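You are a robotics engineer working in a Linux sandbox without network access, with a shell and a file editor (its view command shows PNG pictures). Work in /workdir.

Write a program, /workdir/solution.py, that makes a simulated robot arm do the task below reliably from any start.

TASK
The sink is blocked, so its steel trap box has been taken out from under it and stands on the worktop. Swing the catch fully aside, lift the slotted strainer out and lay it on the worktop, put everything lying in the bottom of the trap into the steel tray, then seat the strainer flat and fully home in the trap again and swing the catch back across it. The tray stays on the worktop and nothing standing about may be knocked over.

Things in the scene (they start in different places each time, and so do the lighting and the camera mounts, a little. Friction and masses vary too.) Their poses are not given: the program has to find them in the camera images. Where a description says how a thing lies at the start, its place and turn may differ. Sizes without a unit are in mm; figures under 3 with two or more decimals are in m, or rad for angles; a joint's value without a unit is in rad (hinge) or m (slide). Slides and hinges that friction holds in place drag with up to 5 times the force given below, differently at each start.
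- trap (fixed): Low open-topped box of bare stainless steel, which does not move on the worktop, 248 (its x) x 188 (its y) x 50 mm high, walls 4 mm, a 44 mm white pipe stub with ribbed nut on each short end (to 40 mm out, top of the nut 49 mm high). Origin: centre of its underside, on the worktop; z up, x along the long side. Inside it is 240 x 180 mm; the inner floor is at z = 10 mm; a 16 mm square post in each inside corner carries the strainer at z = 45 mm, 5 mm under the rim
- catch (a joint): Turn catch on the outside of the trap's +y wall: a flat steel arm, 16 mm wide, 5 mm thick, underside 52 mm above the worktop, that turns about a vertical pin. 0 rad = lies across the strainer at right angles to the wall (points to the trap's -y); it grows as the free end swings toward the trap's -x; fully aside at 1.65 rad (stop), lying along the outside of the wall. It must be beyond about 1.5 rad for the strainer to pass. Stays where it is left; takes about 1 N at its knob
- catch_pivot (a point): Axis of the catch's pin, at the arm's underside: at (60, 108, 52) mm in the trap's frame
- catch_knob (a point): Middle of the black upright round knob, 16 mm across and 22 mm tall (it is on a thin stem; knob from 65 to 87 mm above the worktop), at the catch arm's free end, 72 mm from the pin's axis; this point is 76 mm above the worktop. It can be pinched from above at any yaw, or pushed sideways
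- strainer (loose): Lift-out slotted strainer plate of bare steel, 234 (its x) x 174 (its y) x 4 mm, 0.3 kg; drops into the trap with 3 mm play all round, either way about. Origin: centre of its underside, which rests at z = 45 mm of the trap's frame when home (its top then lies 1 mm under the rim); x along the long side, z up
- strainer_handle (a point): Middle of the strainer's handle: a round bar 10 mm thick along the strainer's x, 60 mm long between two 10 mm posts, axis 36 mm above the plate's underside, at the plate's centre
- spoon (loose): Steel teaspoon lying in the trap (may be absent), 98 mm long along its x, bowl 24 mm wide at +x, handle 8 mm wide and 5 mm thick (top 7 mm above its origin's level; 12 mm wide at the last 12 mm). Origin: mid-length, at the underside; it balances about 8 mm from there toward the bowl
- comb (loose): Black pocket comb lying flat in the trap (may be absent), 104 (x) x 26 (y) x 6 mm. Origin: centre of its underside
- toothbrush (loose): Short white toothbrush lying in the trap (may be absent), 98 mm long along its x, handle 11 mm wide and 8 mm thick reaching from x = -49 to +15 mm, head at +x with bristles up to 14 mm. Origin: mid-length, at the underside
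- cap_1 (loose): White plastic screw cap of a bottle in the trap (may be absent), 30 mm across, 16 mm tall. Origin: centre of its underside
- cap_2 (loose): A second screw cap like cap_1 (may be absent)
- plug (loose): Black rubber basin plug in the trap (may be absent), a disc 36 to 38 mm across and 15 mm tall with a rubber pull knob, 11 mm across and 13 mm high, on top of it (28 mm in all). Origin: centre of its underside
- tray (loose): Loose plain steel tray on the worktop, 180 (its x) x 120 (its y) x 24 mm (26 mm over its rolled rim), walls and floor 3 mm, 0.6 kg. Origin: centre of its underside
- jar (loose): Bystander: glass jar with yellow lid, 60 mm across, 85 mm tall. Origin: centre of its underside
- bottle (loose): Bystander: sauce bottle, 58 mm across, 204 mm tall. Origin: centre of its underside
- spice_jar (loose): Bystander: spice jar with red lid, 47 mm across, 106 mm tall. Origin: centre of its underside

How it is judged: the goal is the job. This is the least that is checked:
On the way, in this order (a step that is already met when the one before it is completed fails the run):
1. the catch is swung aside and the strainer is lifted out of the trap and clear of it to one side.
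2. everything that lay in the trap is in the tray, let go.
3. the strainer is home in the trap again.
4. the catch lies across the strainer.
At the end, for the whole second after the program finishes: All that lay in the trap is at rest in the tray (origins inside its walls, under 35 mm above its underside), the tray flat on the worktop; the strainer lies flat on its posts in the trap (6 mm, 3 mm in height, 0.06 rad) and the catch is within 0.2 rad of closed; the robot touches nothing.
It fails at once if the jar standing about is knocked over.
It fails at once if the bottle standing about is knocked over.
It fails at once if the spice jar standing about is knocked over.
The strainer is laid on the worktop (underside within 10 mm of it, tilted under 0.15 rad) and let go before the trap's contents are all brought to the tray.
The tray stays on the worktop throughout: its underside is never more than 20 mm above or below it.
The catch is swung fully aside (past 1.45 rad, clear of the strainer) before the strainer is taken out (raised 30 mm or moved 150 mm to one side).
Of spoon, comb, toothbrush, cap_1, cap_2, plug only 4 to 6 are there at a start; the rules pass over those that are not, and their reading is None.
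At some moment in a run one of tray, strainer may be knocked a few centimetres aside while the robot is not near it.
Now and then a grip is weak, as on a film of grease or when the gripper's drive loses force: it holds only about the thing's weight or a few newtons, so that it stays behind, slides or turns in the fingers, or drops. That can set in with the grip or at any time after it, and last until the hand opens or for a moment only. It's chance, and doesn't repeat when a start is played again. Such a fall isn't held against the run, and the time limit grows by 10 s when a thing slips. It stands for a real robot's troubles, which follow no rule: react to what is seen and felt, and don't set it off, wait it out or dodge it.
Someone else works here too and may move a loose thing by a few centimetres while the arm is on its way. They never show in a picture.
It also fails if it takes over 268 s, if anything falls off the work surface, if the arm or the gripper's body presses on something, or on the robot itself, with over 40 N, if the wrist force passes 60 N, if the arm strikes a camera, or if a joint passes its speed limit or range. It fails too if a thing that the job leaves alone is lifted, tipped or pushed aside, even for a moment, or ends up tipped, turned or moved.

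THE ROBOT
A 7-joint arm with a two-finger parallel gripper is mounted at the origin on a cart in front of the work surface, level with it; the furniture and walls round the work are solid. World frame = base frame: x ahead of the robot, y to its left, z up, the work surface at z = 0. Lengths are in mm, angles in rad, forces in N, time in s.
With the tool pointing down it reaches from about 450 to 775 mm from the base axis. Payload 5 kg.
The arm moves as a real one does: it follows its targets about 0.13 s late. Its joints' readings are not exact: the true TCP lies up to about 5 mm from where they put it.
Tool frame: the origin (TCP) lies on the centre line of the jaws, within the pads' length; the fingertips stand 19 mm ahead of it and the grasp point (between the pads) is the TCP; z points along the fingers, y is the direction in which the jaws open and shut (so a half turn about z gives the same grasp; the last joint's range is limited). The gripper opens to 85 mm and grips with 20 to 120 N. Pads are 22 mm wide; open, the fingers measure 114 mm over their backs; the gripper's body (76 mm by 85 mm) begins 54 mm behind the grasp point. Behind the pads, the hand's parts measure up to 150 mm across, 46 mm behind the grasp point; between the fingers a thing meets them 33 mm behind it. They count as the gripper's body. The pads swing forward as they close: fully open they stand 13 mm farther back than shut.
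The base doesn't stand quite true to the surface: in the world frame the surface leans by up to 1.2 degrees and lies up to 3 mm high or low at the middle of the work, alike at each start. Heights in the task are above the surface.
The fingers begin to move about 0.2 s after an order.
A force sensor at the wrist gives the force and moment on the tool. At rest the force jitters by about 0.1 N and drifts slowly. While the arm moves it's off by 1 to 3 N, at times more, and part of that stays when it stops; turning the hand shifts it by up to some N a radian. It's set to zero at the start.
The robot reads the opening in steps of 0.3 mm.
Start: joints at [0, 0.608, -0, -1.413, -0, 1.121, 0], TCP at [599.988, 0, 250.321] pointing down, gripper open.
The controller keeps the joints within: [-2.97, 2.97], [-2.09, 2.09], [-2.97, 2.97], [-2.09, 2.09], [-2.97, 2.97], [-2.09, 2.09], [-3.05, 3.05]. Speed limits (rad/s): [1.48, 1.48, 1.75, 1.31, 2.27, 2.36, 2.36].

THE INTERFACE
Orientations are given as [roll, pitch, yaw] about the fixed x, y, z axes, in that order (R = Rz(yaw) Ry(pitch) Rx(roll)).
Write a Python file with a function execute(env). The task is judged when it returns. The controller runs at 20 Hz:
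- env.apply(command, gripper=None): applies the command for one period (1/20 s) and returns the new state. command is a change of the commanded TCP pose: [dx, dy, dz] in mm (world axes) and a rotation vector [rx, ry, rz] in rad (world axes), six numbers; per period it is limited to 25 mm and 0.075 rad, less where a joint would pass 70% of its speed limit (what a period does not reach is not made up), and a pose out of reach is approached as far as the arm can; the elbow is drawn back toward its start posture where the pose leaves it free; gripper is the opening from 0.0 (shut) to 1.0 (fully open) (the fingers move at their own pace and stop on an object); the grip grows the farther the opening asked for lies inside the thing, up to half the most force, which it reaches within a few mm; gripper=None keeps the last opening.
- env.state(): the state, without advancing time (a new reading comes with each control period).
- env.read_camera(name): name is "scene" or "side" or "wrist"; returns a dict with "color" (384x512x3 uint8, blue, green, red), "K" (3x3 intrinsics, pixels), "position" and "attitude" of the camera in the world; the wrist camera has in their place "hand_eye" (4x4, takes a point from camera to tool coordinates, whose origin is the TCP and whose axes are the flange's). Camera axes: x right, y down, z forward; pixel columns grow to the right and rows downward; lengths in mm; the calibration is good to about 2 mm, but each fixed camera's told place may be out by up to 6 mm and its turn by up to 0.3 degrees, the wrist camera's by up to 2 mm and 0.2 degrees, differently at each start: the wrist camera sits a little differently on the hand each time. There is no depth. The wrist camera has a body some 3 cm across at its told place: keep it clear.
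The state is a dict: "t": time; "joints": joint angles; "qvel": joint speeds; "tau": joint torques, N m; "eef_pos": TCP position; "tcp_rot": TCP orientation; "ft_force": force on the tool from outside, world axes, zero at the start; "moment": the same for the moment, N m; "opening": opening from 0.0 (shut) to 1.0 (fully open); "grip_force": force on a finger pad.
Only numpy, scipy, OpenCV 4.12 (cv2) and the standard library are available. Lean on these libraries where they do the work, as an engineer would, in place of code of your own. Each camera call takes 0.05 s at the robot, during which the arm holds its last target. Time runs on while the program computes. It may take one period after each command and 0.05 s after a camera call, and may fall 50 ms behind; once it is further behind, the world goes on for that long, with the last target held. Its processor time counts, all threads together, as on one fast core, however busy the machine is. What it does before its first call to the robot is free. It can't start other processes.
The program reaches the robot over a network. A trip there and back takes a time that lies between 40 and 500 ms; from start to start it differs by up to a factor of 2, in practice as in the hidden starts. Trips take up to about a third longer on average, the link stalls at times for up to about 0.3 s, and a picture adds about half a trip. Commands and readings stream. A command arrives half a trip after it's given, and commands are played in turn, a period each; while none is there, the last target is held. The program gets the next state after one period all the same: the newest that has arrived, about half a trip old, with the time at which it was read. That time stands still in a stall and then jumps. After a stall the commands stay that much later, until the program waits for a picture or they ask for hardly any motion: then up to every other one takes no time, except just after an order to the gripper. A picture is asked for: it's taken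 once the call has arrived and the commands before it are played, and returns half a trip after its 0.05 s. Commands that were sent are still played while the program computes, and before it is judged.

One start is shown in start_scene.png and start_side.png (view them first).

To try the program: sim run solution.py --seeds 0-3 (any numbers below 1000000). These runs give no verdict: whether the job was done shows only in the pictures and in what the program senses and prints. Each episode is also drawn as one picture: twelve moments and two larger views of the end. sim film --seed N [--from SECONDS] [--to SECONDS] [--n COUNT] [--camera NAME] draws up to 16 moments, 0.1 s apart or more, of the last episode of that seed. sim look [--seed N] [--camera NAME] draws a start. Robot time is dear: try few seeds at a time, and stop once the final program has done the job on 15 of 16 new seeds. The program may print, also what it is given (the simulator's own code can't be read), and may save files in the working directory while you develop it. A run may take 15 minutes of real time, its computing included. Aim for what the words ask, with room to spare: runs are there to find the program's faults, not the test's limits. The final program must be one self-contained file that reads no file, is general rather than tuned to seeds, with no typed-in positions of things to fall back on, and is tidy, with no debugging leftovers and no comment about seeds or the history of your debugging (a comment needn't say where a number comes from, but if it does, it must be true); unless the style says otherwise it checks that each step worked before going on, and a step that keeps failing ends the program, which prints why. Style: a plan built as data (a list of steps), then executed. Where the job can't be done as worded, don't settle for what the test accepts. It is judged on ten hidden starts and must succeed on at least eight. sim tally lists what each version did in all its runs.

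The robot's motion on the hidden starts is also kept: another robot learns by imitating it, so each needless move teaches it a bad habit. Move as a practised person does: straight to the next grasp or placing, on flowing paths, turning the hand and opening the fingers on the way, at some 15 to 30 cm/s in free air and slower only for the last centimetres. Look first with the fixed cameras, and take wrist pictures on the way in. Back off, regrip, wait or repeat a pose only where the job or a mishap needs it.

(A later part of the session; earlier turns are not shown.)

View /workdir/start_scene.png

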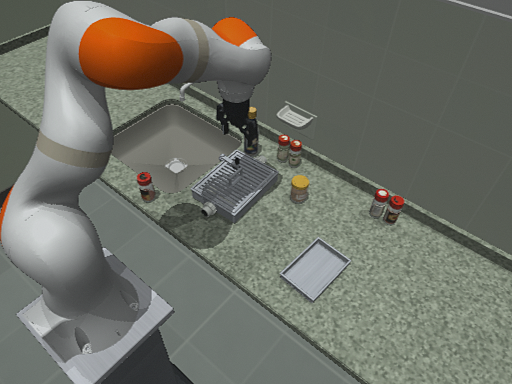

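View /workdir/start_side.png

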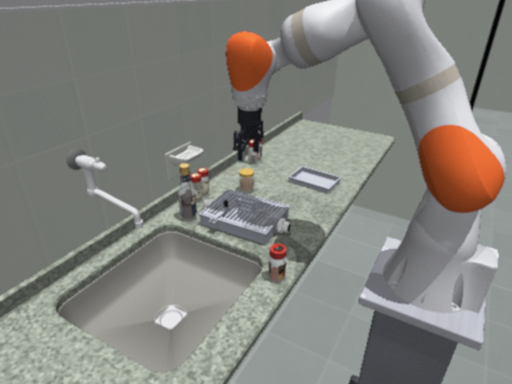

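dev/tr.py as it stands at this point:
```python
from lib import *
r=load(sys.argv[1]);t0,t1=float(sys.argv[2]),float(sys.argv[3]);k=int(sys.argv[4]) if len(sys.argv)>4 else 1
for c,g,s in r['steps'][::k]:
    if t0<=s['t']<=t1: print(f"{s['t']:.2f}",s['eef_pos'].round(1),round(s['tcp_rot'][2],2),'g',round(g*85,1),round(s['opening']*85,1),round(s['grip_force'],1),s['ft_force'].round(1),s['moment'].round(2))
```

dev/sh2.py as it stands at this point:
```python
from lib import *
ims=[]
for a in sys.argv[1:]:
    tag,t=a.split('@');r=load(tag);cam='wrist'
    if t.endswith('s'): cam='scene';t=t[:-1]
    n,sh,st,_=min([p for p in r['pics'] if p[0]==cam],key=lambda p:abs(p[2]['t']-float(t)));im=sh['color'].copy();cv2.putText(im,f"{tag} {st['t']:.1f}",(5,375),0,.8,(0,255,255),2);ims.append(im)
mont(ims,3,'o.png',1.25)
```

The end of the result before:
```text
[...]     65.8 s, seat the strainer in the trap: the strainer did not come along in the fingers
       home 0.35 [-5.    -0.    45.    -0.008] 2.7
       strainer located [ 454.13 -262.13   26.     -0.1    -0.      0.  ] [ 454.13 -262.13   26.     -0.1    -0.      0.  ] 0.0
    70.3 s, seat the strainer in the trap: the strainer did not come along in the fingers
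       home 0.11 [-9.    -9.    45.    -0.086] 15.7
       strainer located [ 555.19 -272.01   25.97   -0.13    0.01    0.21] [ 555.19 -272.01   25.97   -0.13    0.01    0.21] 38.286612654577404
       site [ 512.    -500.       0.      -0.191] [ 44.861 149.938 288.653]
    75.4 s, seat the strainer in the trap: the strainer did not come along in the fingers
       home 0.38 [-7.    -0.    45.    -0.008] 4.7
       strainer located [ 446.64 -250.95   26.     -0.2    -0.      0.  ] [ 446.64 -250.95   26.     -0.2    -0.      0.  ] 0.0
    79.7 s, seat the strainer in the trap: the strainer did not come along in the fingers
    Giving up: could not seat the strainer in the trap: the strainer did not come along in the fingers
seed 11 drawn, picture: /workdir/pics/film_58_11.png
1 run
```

```bash
cd /workdir/dev && grep -n "match\|s, " out_h.txt | sed -n '4,50p'; python3 tr.py j_11 52 53.2 2; echo; python3 tr.py h_8 12.4 14 2;echo; python3 tr.py h_8 19.3 20.6 2; python3 sh2.py h_8@9.7 h_8@16.3 h_8@21.8 h_8@27.3 h_8@33 h_8@65.5 h_8@70 j_11@54 j_11@61.5 j_11@67 j_11@71.5 j_11@46
```

View /workdir/dev/o.png

```text
11:    8.6 s, lay the strainer on the worktop: the strainer did not come along in the fingers
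19:    15.1 s, lay the strainer on the worktop: the strainer did not come along in the fingers
24:    20.6 s, lay the strainer on the worktop: the strainer did not come along in the fingers
32:    30.1 s, done: lay the strainer on the worktop
33:       match comb 0.73 [ 71.   -30.    10.     1.48]
34:       match plug 0.32 [72.  4. 10.  0.]
35:       match cap 0.9 [ 5. 49. 10.  0.]
36:       match cap 0.77 [64. 51. 10.  0.]
37:       match toothbrush 0.61 [ -3.   -34.    10.     1.71]
38:       match spoon 0.46 [ -7.   -18.    10.     4.88]
39:    33.1 s, done: see what lies in the trap
40:    33.1 s, done: put any plug in the tray
42:       match cap 1.15 [ 6. 49. 10.  0.]
45:       match plug 0.19 [-115.   85.   10.    0.]
46:       match spoon 0.29 [-79.    57.    10.     2.56]
50:    36.0 s, put any cap in the tray: the cap stayed behind
52:       match cap 1.16 [ 5. 50. 10.  0.]
55:       match plug 0.18 [114.  85.  10.   0.]
56:       match spoon 0.32 [-62.    52.    10.     2.66]
63:       match cap 1.14 [66. 51. 10.  0.]
66:       match plug 0.28 [77. 11. 10.  0.]
67:       match spoon 0.34 [113.   22.   10.    1.6]
71:       match cap 0.15 [60. 16.  3.  0.]
74:    47.0 s, done: put any cap in the tray
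76:       match comb 0.9 [ 71.   -31.    10.     1.51]
79:       match plug 0.25 [75.  5. 10.  0.]
80:       match spoon 0.31 [-112.    -47.     10.      1.52]
84:    50.8 s, put any comb in the tray: the comb slipped from the fingers
88:       match cap 0.82 [40. 34.  3.  0.]
89:       match cap 0.94 [ 42. -35.   3.   0.]
90:       match comb 0.1 [-117.    -87.     10.     -0.05]
91:       match comb 0.2 [68.  33.   3.   0.1]
93:       match cap 1.1 [40. 33.  3.  0.]
94:       match cap 0.82 [ 42. -37.   3.   0.]
95:       match comb 0.28 [ 57.   -21.    10.     1.58]
96:       match comb 0.19 [43.   12.    3.    2.44]
97:       match comb 0.9 [ 58.   -20.    10.     1.56]
98:       match comb 0.1 [-84.   -54.     3.    -0.05]
100:       match comb 0.86 [ 59.   -18.    10.     1.56]
103:       match plug 0.25 [61. 17. 10.  0.]
104:       match spoon 0.3 [ 8.   -7.   10.    5.14]
108:       match cap 0.86 [40. 32.  3.  0.]
109:       match cap 0.95 [ 41. -36.   3.   0.]
112:    60.0 s, done: put any comb in the tray
114:       match toothbrush 0.63 [ -4.   -31.    10.     1.71]
117:       match plug 0.22 [-53. -27.  10.   0.]
118:       match spoon 0.31 [-92.   -14.    10.     2.15]
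52.03 [623.6 -55.7 163.3] -0.19 g 0.0 7.7 58.4 [ 0.   2.  -1.7] [ 0.17 -0.03 -0.  ]
52.13 [624.6 -44.4 159.9] -0.19 g 0.0 7.7 58.4 [ 0.5  1.3 -2.4] [ 0.17 -0.04 -0.  ]
52.23 [624.7 -40.6 154.8] -0.19 g 0.0 7.7 58.4 [ 0.   0.5 -3.6] [ 0.06 -0.02  0.  ]
52.45 [624.7 -39.7 152.4] -0.19 g 12.7 7.7 58.4 [ 0.  -0.  -2.3] [ 0.02 -0.02  0.01]
52.55 [624.9 -39.7 150.6] -0.19 g 12.7 7.7 58.4 [-0.3  0.  -1.5] [ 0.01 -0.02 -0.  ]
52.65 [625.  -39.8 143.2] -0.19 g 9.2 12.4 0.0 [0.7 0.4 1.9] [ 0.01 -0.01 -0.01]
52.75 [624.8 -39.9 130.1] -0.19 g 9.2 12.7 0.0 [ 0.2 -0.8 -4.6] [ 0.01 -0.03 -0.01]
52.85 [624.3 -39.8 131.1] -0.19 g 9.2 12.1 0.0 [-0.4 -0.6 -2.7] [ 0.02 -0.   -0.  ]
52.95 [624.9 -39.7 142.2] -0.19 g 40.0 9.2 0.0 [-0.   0.5  2.5] [ 0.02 -0.03 -0.01]
53.04 [624.9 -41.2 146. ] -0.19 g 40.0 9.2 0.0 [-0.3  1.2  0.9] [ 0.08 -0.01 -0.  ]
53.14 [624.2 -48.2 146.8] -0.19 g 40.0 15.1 0.0 [ 0.3  1.5 -0. ] [ 0.1  -0.02 -0.01]

12.74 [ 550.  -112.9   89.5] 0.12 g 0.0 41.7 0.0 [ 0.6  0.3 -0.2] [ 0. -0. -0.]
12.84 [ 550.  -112.9   89.5] 0.12 g 0.0 27.2 0.0 [ 0.5  0.3 -0. ] [ 0.01  0.   -0.  ]
12.94 [ 550.  -112.9   89.4] 0.12 g 0.0 12.1 0.0 [0.1 0.4 0. ] [ 0.01  0.02 -0.01]
13.04 [ 550.  -112.9   89.8] 0.12 g 0.0 5.0 59.4 [-4.3  1.3 16.3] [ 0.2   1.11 -0.02]
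13.14 [ 550.  -112.9   89.8] 0.12 g 0.0 5.0 59.4 [-4.   1.2 15.1] [ 0.19  1.07 -0.02]
13.24 [ 549.9 -112.9   90.7] 0.12 g 0.0 4.1 58.3 [ 0.5 -0.1 -5. ] [-0.01  0.06 -0.  ]
13.34 [ 549.9 -112.8   95.3] 0.12 g 0.0 4.1 58.1 [ 0.4  0.5 -4. ] [ 0.03  0.05 -0.  ]
13.44 [ 550.  -112.8  102.5] 0.12 g 0.0 4.1 58.2 [ 0.1  0.4 -4.1] [ 0.01  0.05 -0.02]
13.54 [ 550.  -112.6  114.3] 0.12 g 0.0 4.1 58.3 [ 1.  -0.2 -4.5] [ 0.03  0.05 -0.01]
13.64 [ 549.9 -114.   128.5] 0.11 g 0.0 4.1 58.3 [ 1.1  2.5 -1.8] [ 0.15  0.03 -0.01]
13.74 [ 547.9 -120.8  137.6] 0.1 g 0.0 4.1 58.3 [ 0.2  3.7 -1.4] [ 0.57 -0.02 -0.11]
13.84 [ 543.3 -135.2  140.7] 0.06 g 0.0 4.1 58.4 [ 0.8  1.8 -1.9] [0.08 0.02 0.07]
13.94 [ 537.  -155.2  141.5] 0.02 g 0.0 4.1 58.6 [ 0.4  1.2 -3.5] [ 0.04  0.04 -0.  ]

19.40 [ 474.7 -322.6   69.4] 0.17 g 0.0 40.5 0.0 [0.4 0.4 0.1] [ 0.01 -0.   -0.01]
19.50 [ 474.7 -322.6   69.4] 0.17 g 0.0 25.7 0.0 [0.1 0.4 0.1] [ 0.01 -0.01 -0.01]
19.60 [ 474.6 -322.6   69.4] 0.17 g 0.0 10.9 1.3 [-1.9  1.7 -0.1] [-0.09  0.23  0.02]
19.70 [ 474.7 -322.7   69.4] 0.17 g 0.0 7.7 58.8 [-0.8  0.8  2.3] [-0.04  0.16  0.02]
19.80 [ 474.6 -322.6   69.4] 0.17 g 0.0 7.7 58.4 [-0.5  1.   1.4] [ 0.08  0.12 -0.  ]
19.90 [ 474.6 -322.5   70.8] 0.17 g 0.0 9.5 11.6 [-0.2  0.4 -1.5] [-0.01 -0.01 -0.01]
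20.00 [ 474.6 -322.5   75.8] 0.17 g 0.0 9.5 8.8 [ 0.2  0.7 -1.7] [ 0.05 -0.02 -0.01]
20.10 [ 474.7 -322.4   83.4] 0.17 g 0.0 9.5 3.2 [ 0.4  0.3 -0.5] [ 0.02  0.02 -0.01]
20.20 [ 474.8 -322.3   96. ] 0.17 g 0.0 0.0 0.0 [ 0.  -0.2 -1.4] [ 0.03 -0.   -0.  ]
20.30 [ 475.1 -322.2  113.3] 0.17 g 26.0 0.0 0.0 [ 0.2 -0.5  2.9] [ 0.01 -0.01 -0.01]
20.40 [ 475.3 -322.2  123.6] 0.17 g 26.0 0.0 0.0 [ 0.4 -0.7  1.5] [ 0.   -0.02 -0.01]
20.50 [ 475.2 -322.1  125.9] 0.17 g 26.0 5.9 0.0 [-0.1  0.1  0.4] [ 0.01 -0.02 -0.  ]
20.60 [ 475.1 -322.   126.4] 0.17 g 26.0 20.7 0.0 [ 0.1  0.1 -0.1] [ 0.01 -0.02 -0.  ]
```

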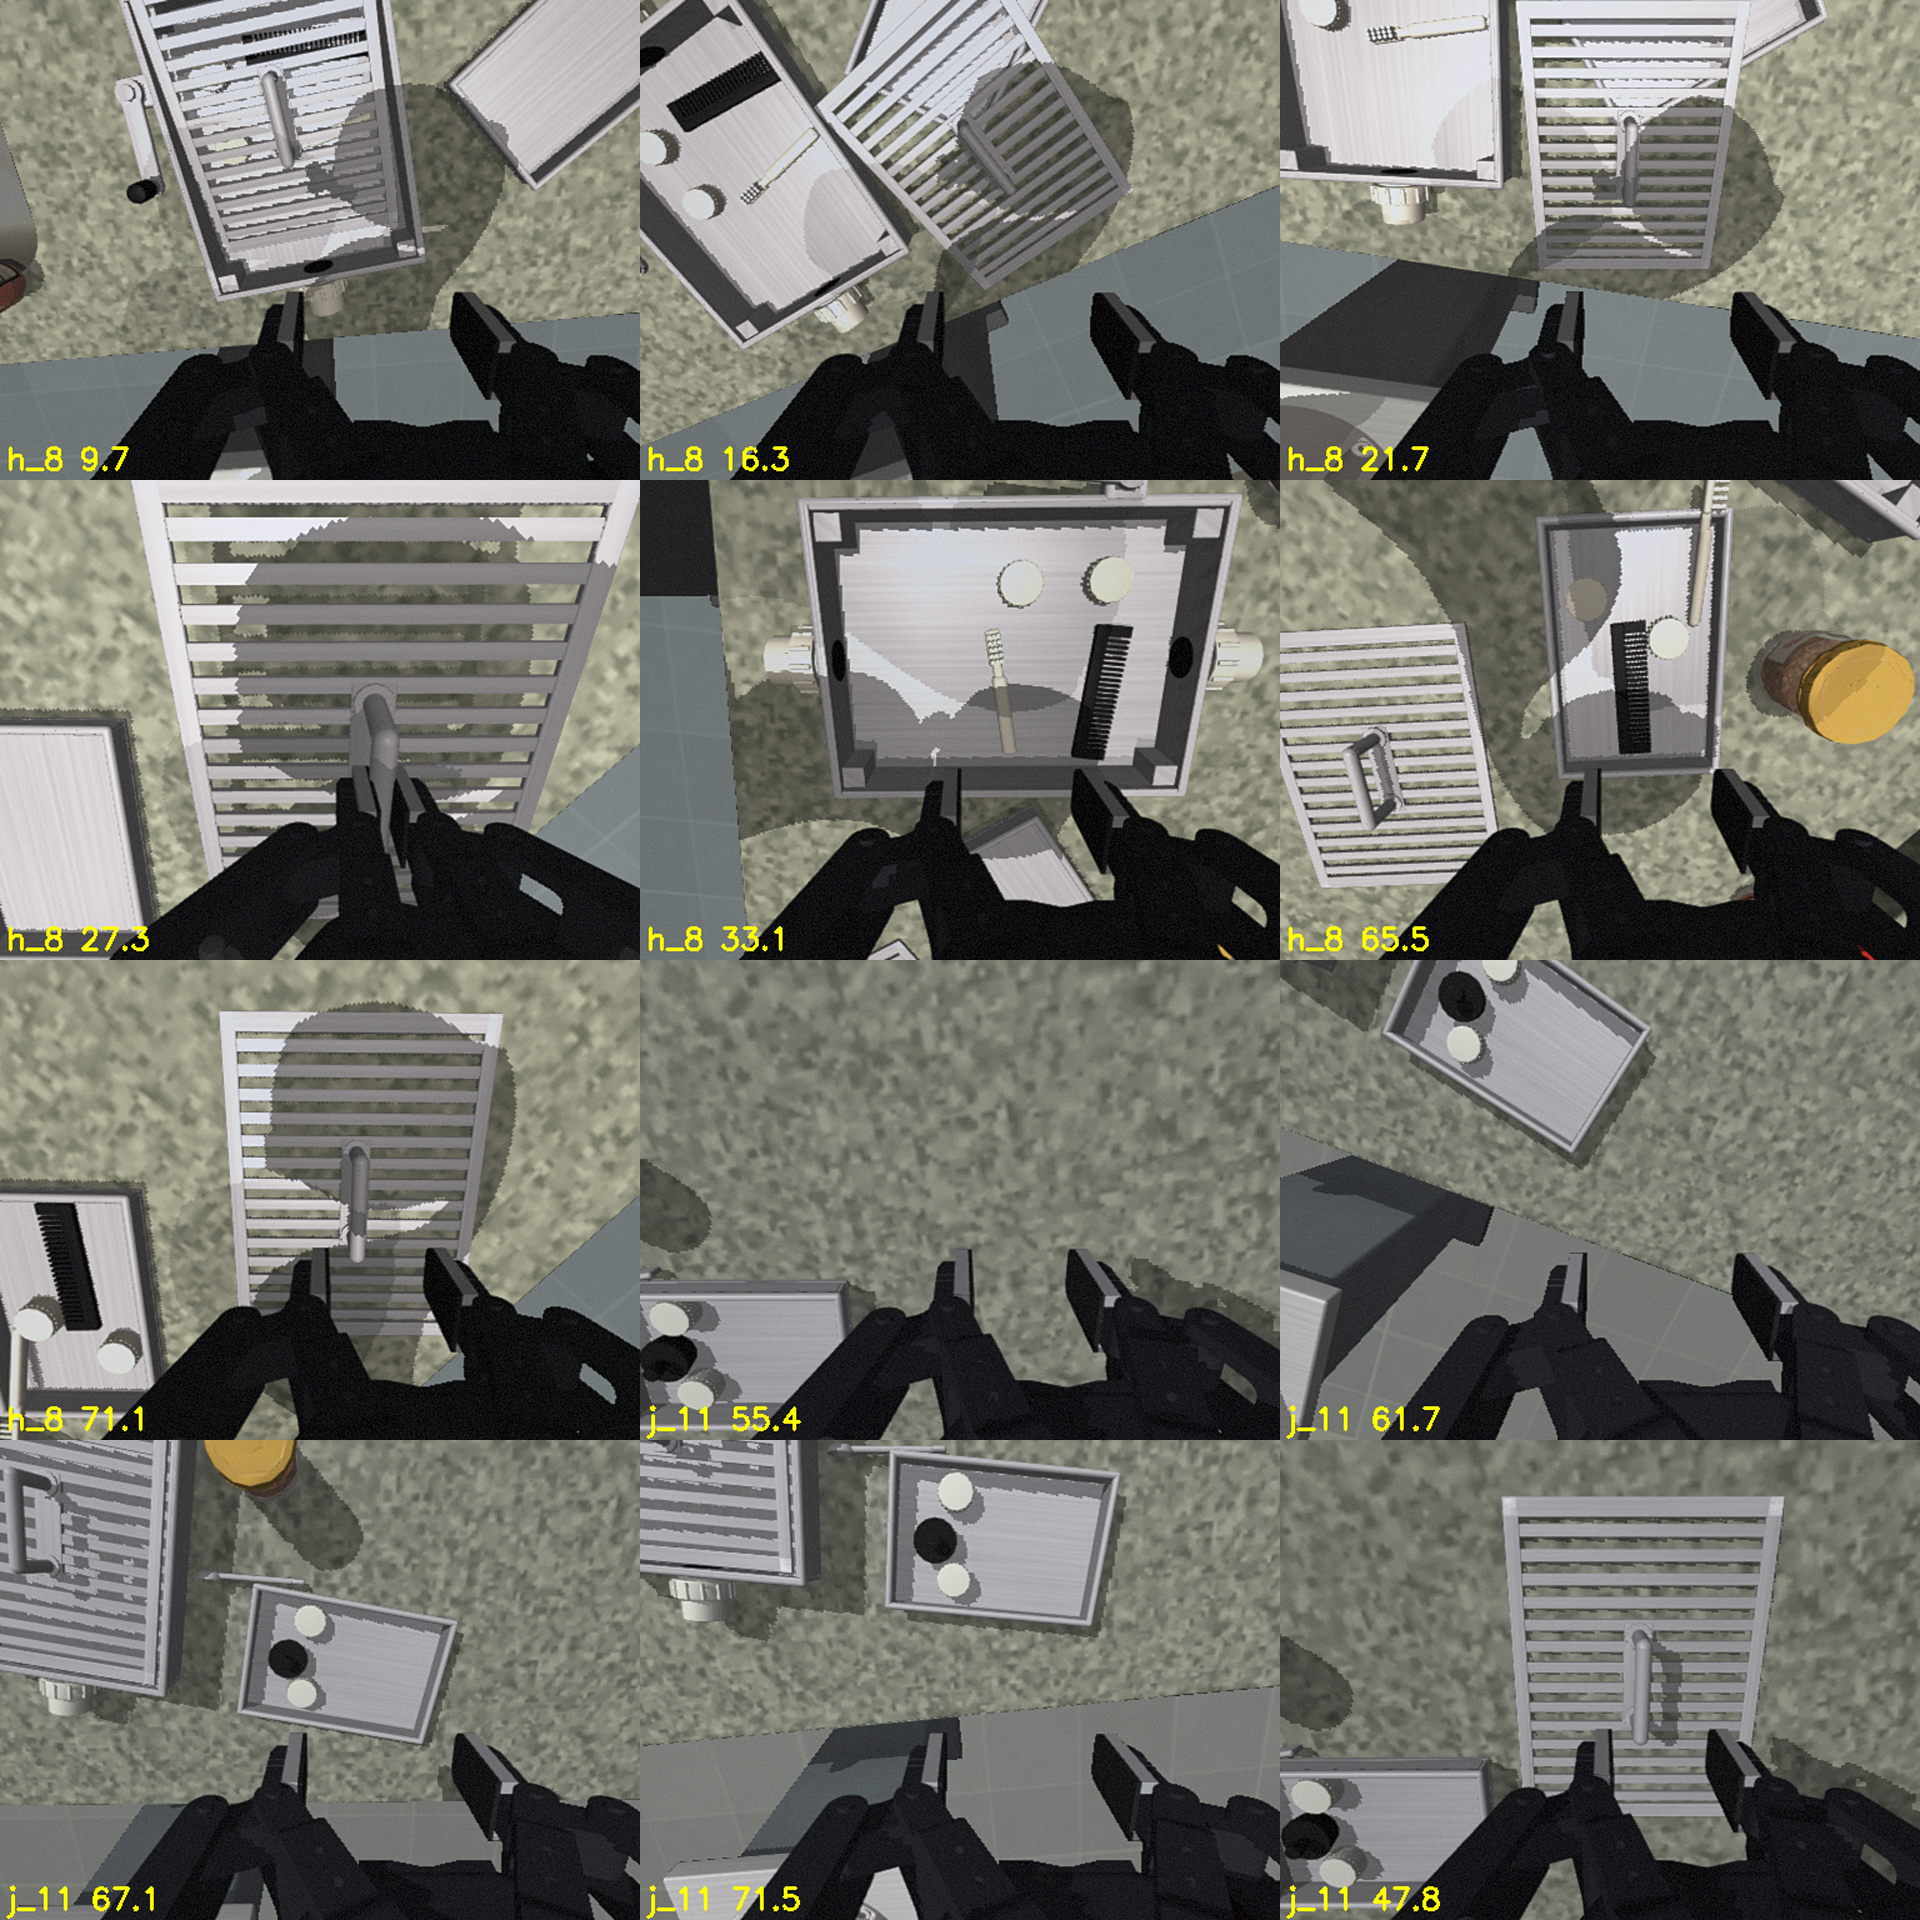

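```bash
cd /workdir/dev && sed -n '/37.8 s/,/43.9 s/p' out_j.txt; sed -n '/64.2 s/,/68.0 s/p' out_h.txt; python3 sh2.py j_11@39 j_11@41 j_11@43.5 j_11@38s h_8@65.5 h_8@67.9
```

View /workdir/dev/o.png

```text
    37.8 s, put any spoon in the tray: the spoon slipped from the fingers
       tray shift True [-0.53  0.11  0.    0.01]
       strainer shift True [ 0.06 -0.13  0.   -0.  ]
       tray shift False [1.76 1.38 0.   0.01]
       match plug 0.9 [53.  3.  3.  0.]
       match cap 1.19 [35. 34.  3.  0.]
       match cap 1.17 [ 39. -38.   3.   0.]
       match spoon 0.15 [113.   -23.    10.     4.63]
       match spoon 0.25 [69.  -8.   3.   1.6]
       tray shift False [-0.08  1.53  0.    0.  ]
       match plug 0.92 [52.  2.  3.  0.]
       match cap 1.16 [34. 33.  3.  0.]
       match cap 1.18 [ 38. -38.   3.   0.]
       match spoon 0.24 [-73.   -12.    10.     3.04]
       match spoon 0.3 [69.   -4.    3.    4.56]
       match spoon 0.37 [74. 70. 10.  0.]
       match spoon 0.1 [-84.   -54.     3.    -0.05]
       match spoon 0.28 [97.  31.  10.   1.6]
       match spoon 0.1 [-84.   -54.     3.    -0.05]
    43.9 s, done: put any spoon in the tray
    64.2 s, put any toothbrush in the tray: the toothbrush slipped from the fingers
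       tray shift True [-1.43  2.35  0.   -0.01]
       strainer shift True [0.01 0.   0.   0.  ]
       tray shift False [-0.09  0.26  0.   -0.  ]
       match cap 0.88 [40. 33.  3.  0.]
       match cap 0.26 [ 36. -37.   3.   0.]
       match comb 0.91 [-29.     1.     3.     0.04]
       match toothbrush 0.15 [ 99.   -71.    10.     3.74]
       match toothbrush 0.44 [36.   10.    3.    3.12]
       tray shift False [ 1.04  1.93  0.   -0.  ]
       match cap 1.05 [40. 33.  3.  0.]
       match cap 0.43 [ 20. -24.   3.   0.]
       match comb 0.56 [-28.     3.     3.     0.04]
       match toothbrush 0.23 [112.   -50.    10.     4.72]
       match toothbrush 0.33 [12.   26.    3.    5.84]
       tray shift False [-0.29 -0.67  0.    0.  ]
       match cap 0.15 [60. 33.  3.  0.]
       match cap 0.12 [ 57. -15.   3.   0.]
       match comb 0.1 [-50.   -19.     3.    -0.43]
       match toothbrush 0.35 [111.    19.    10.     4.72]
       match toothbrush 0.18 [57.   48.    3.    3.11]
    68.0 s, done: put any toothbrush in the tray
```

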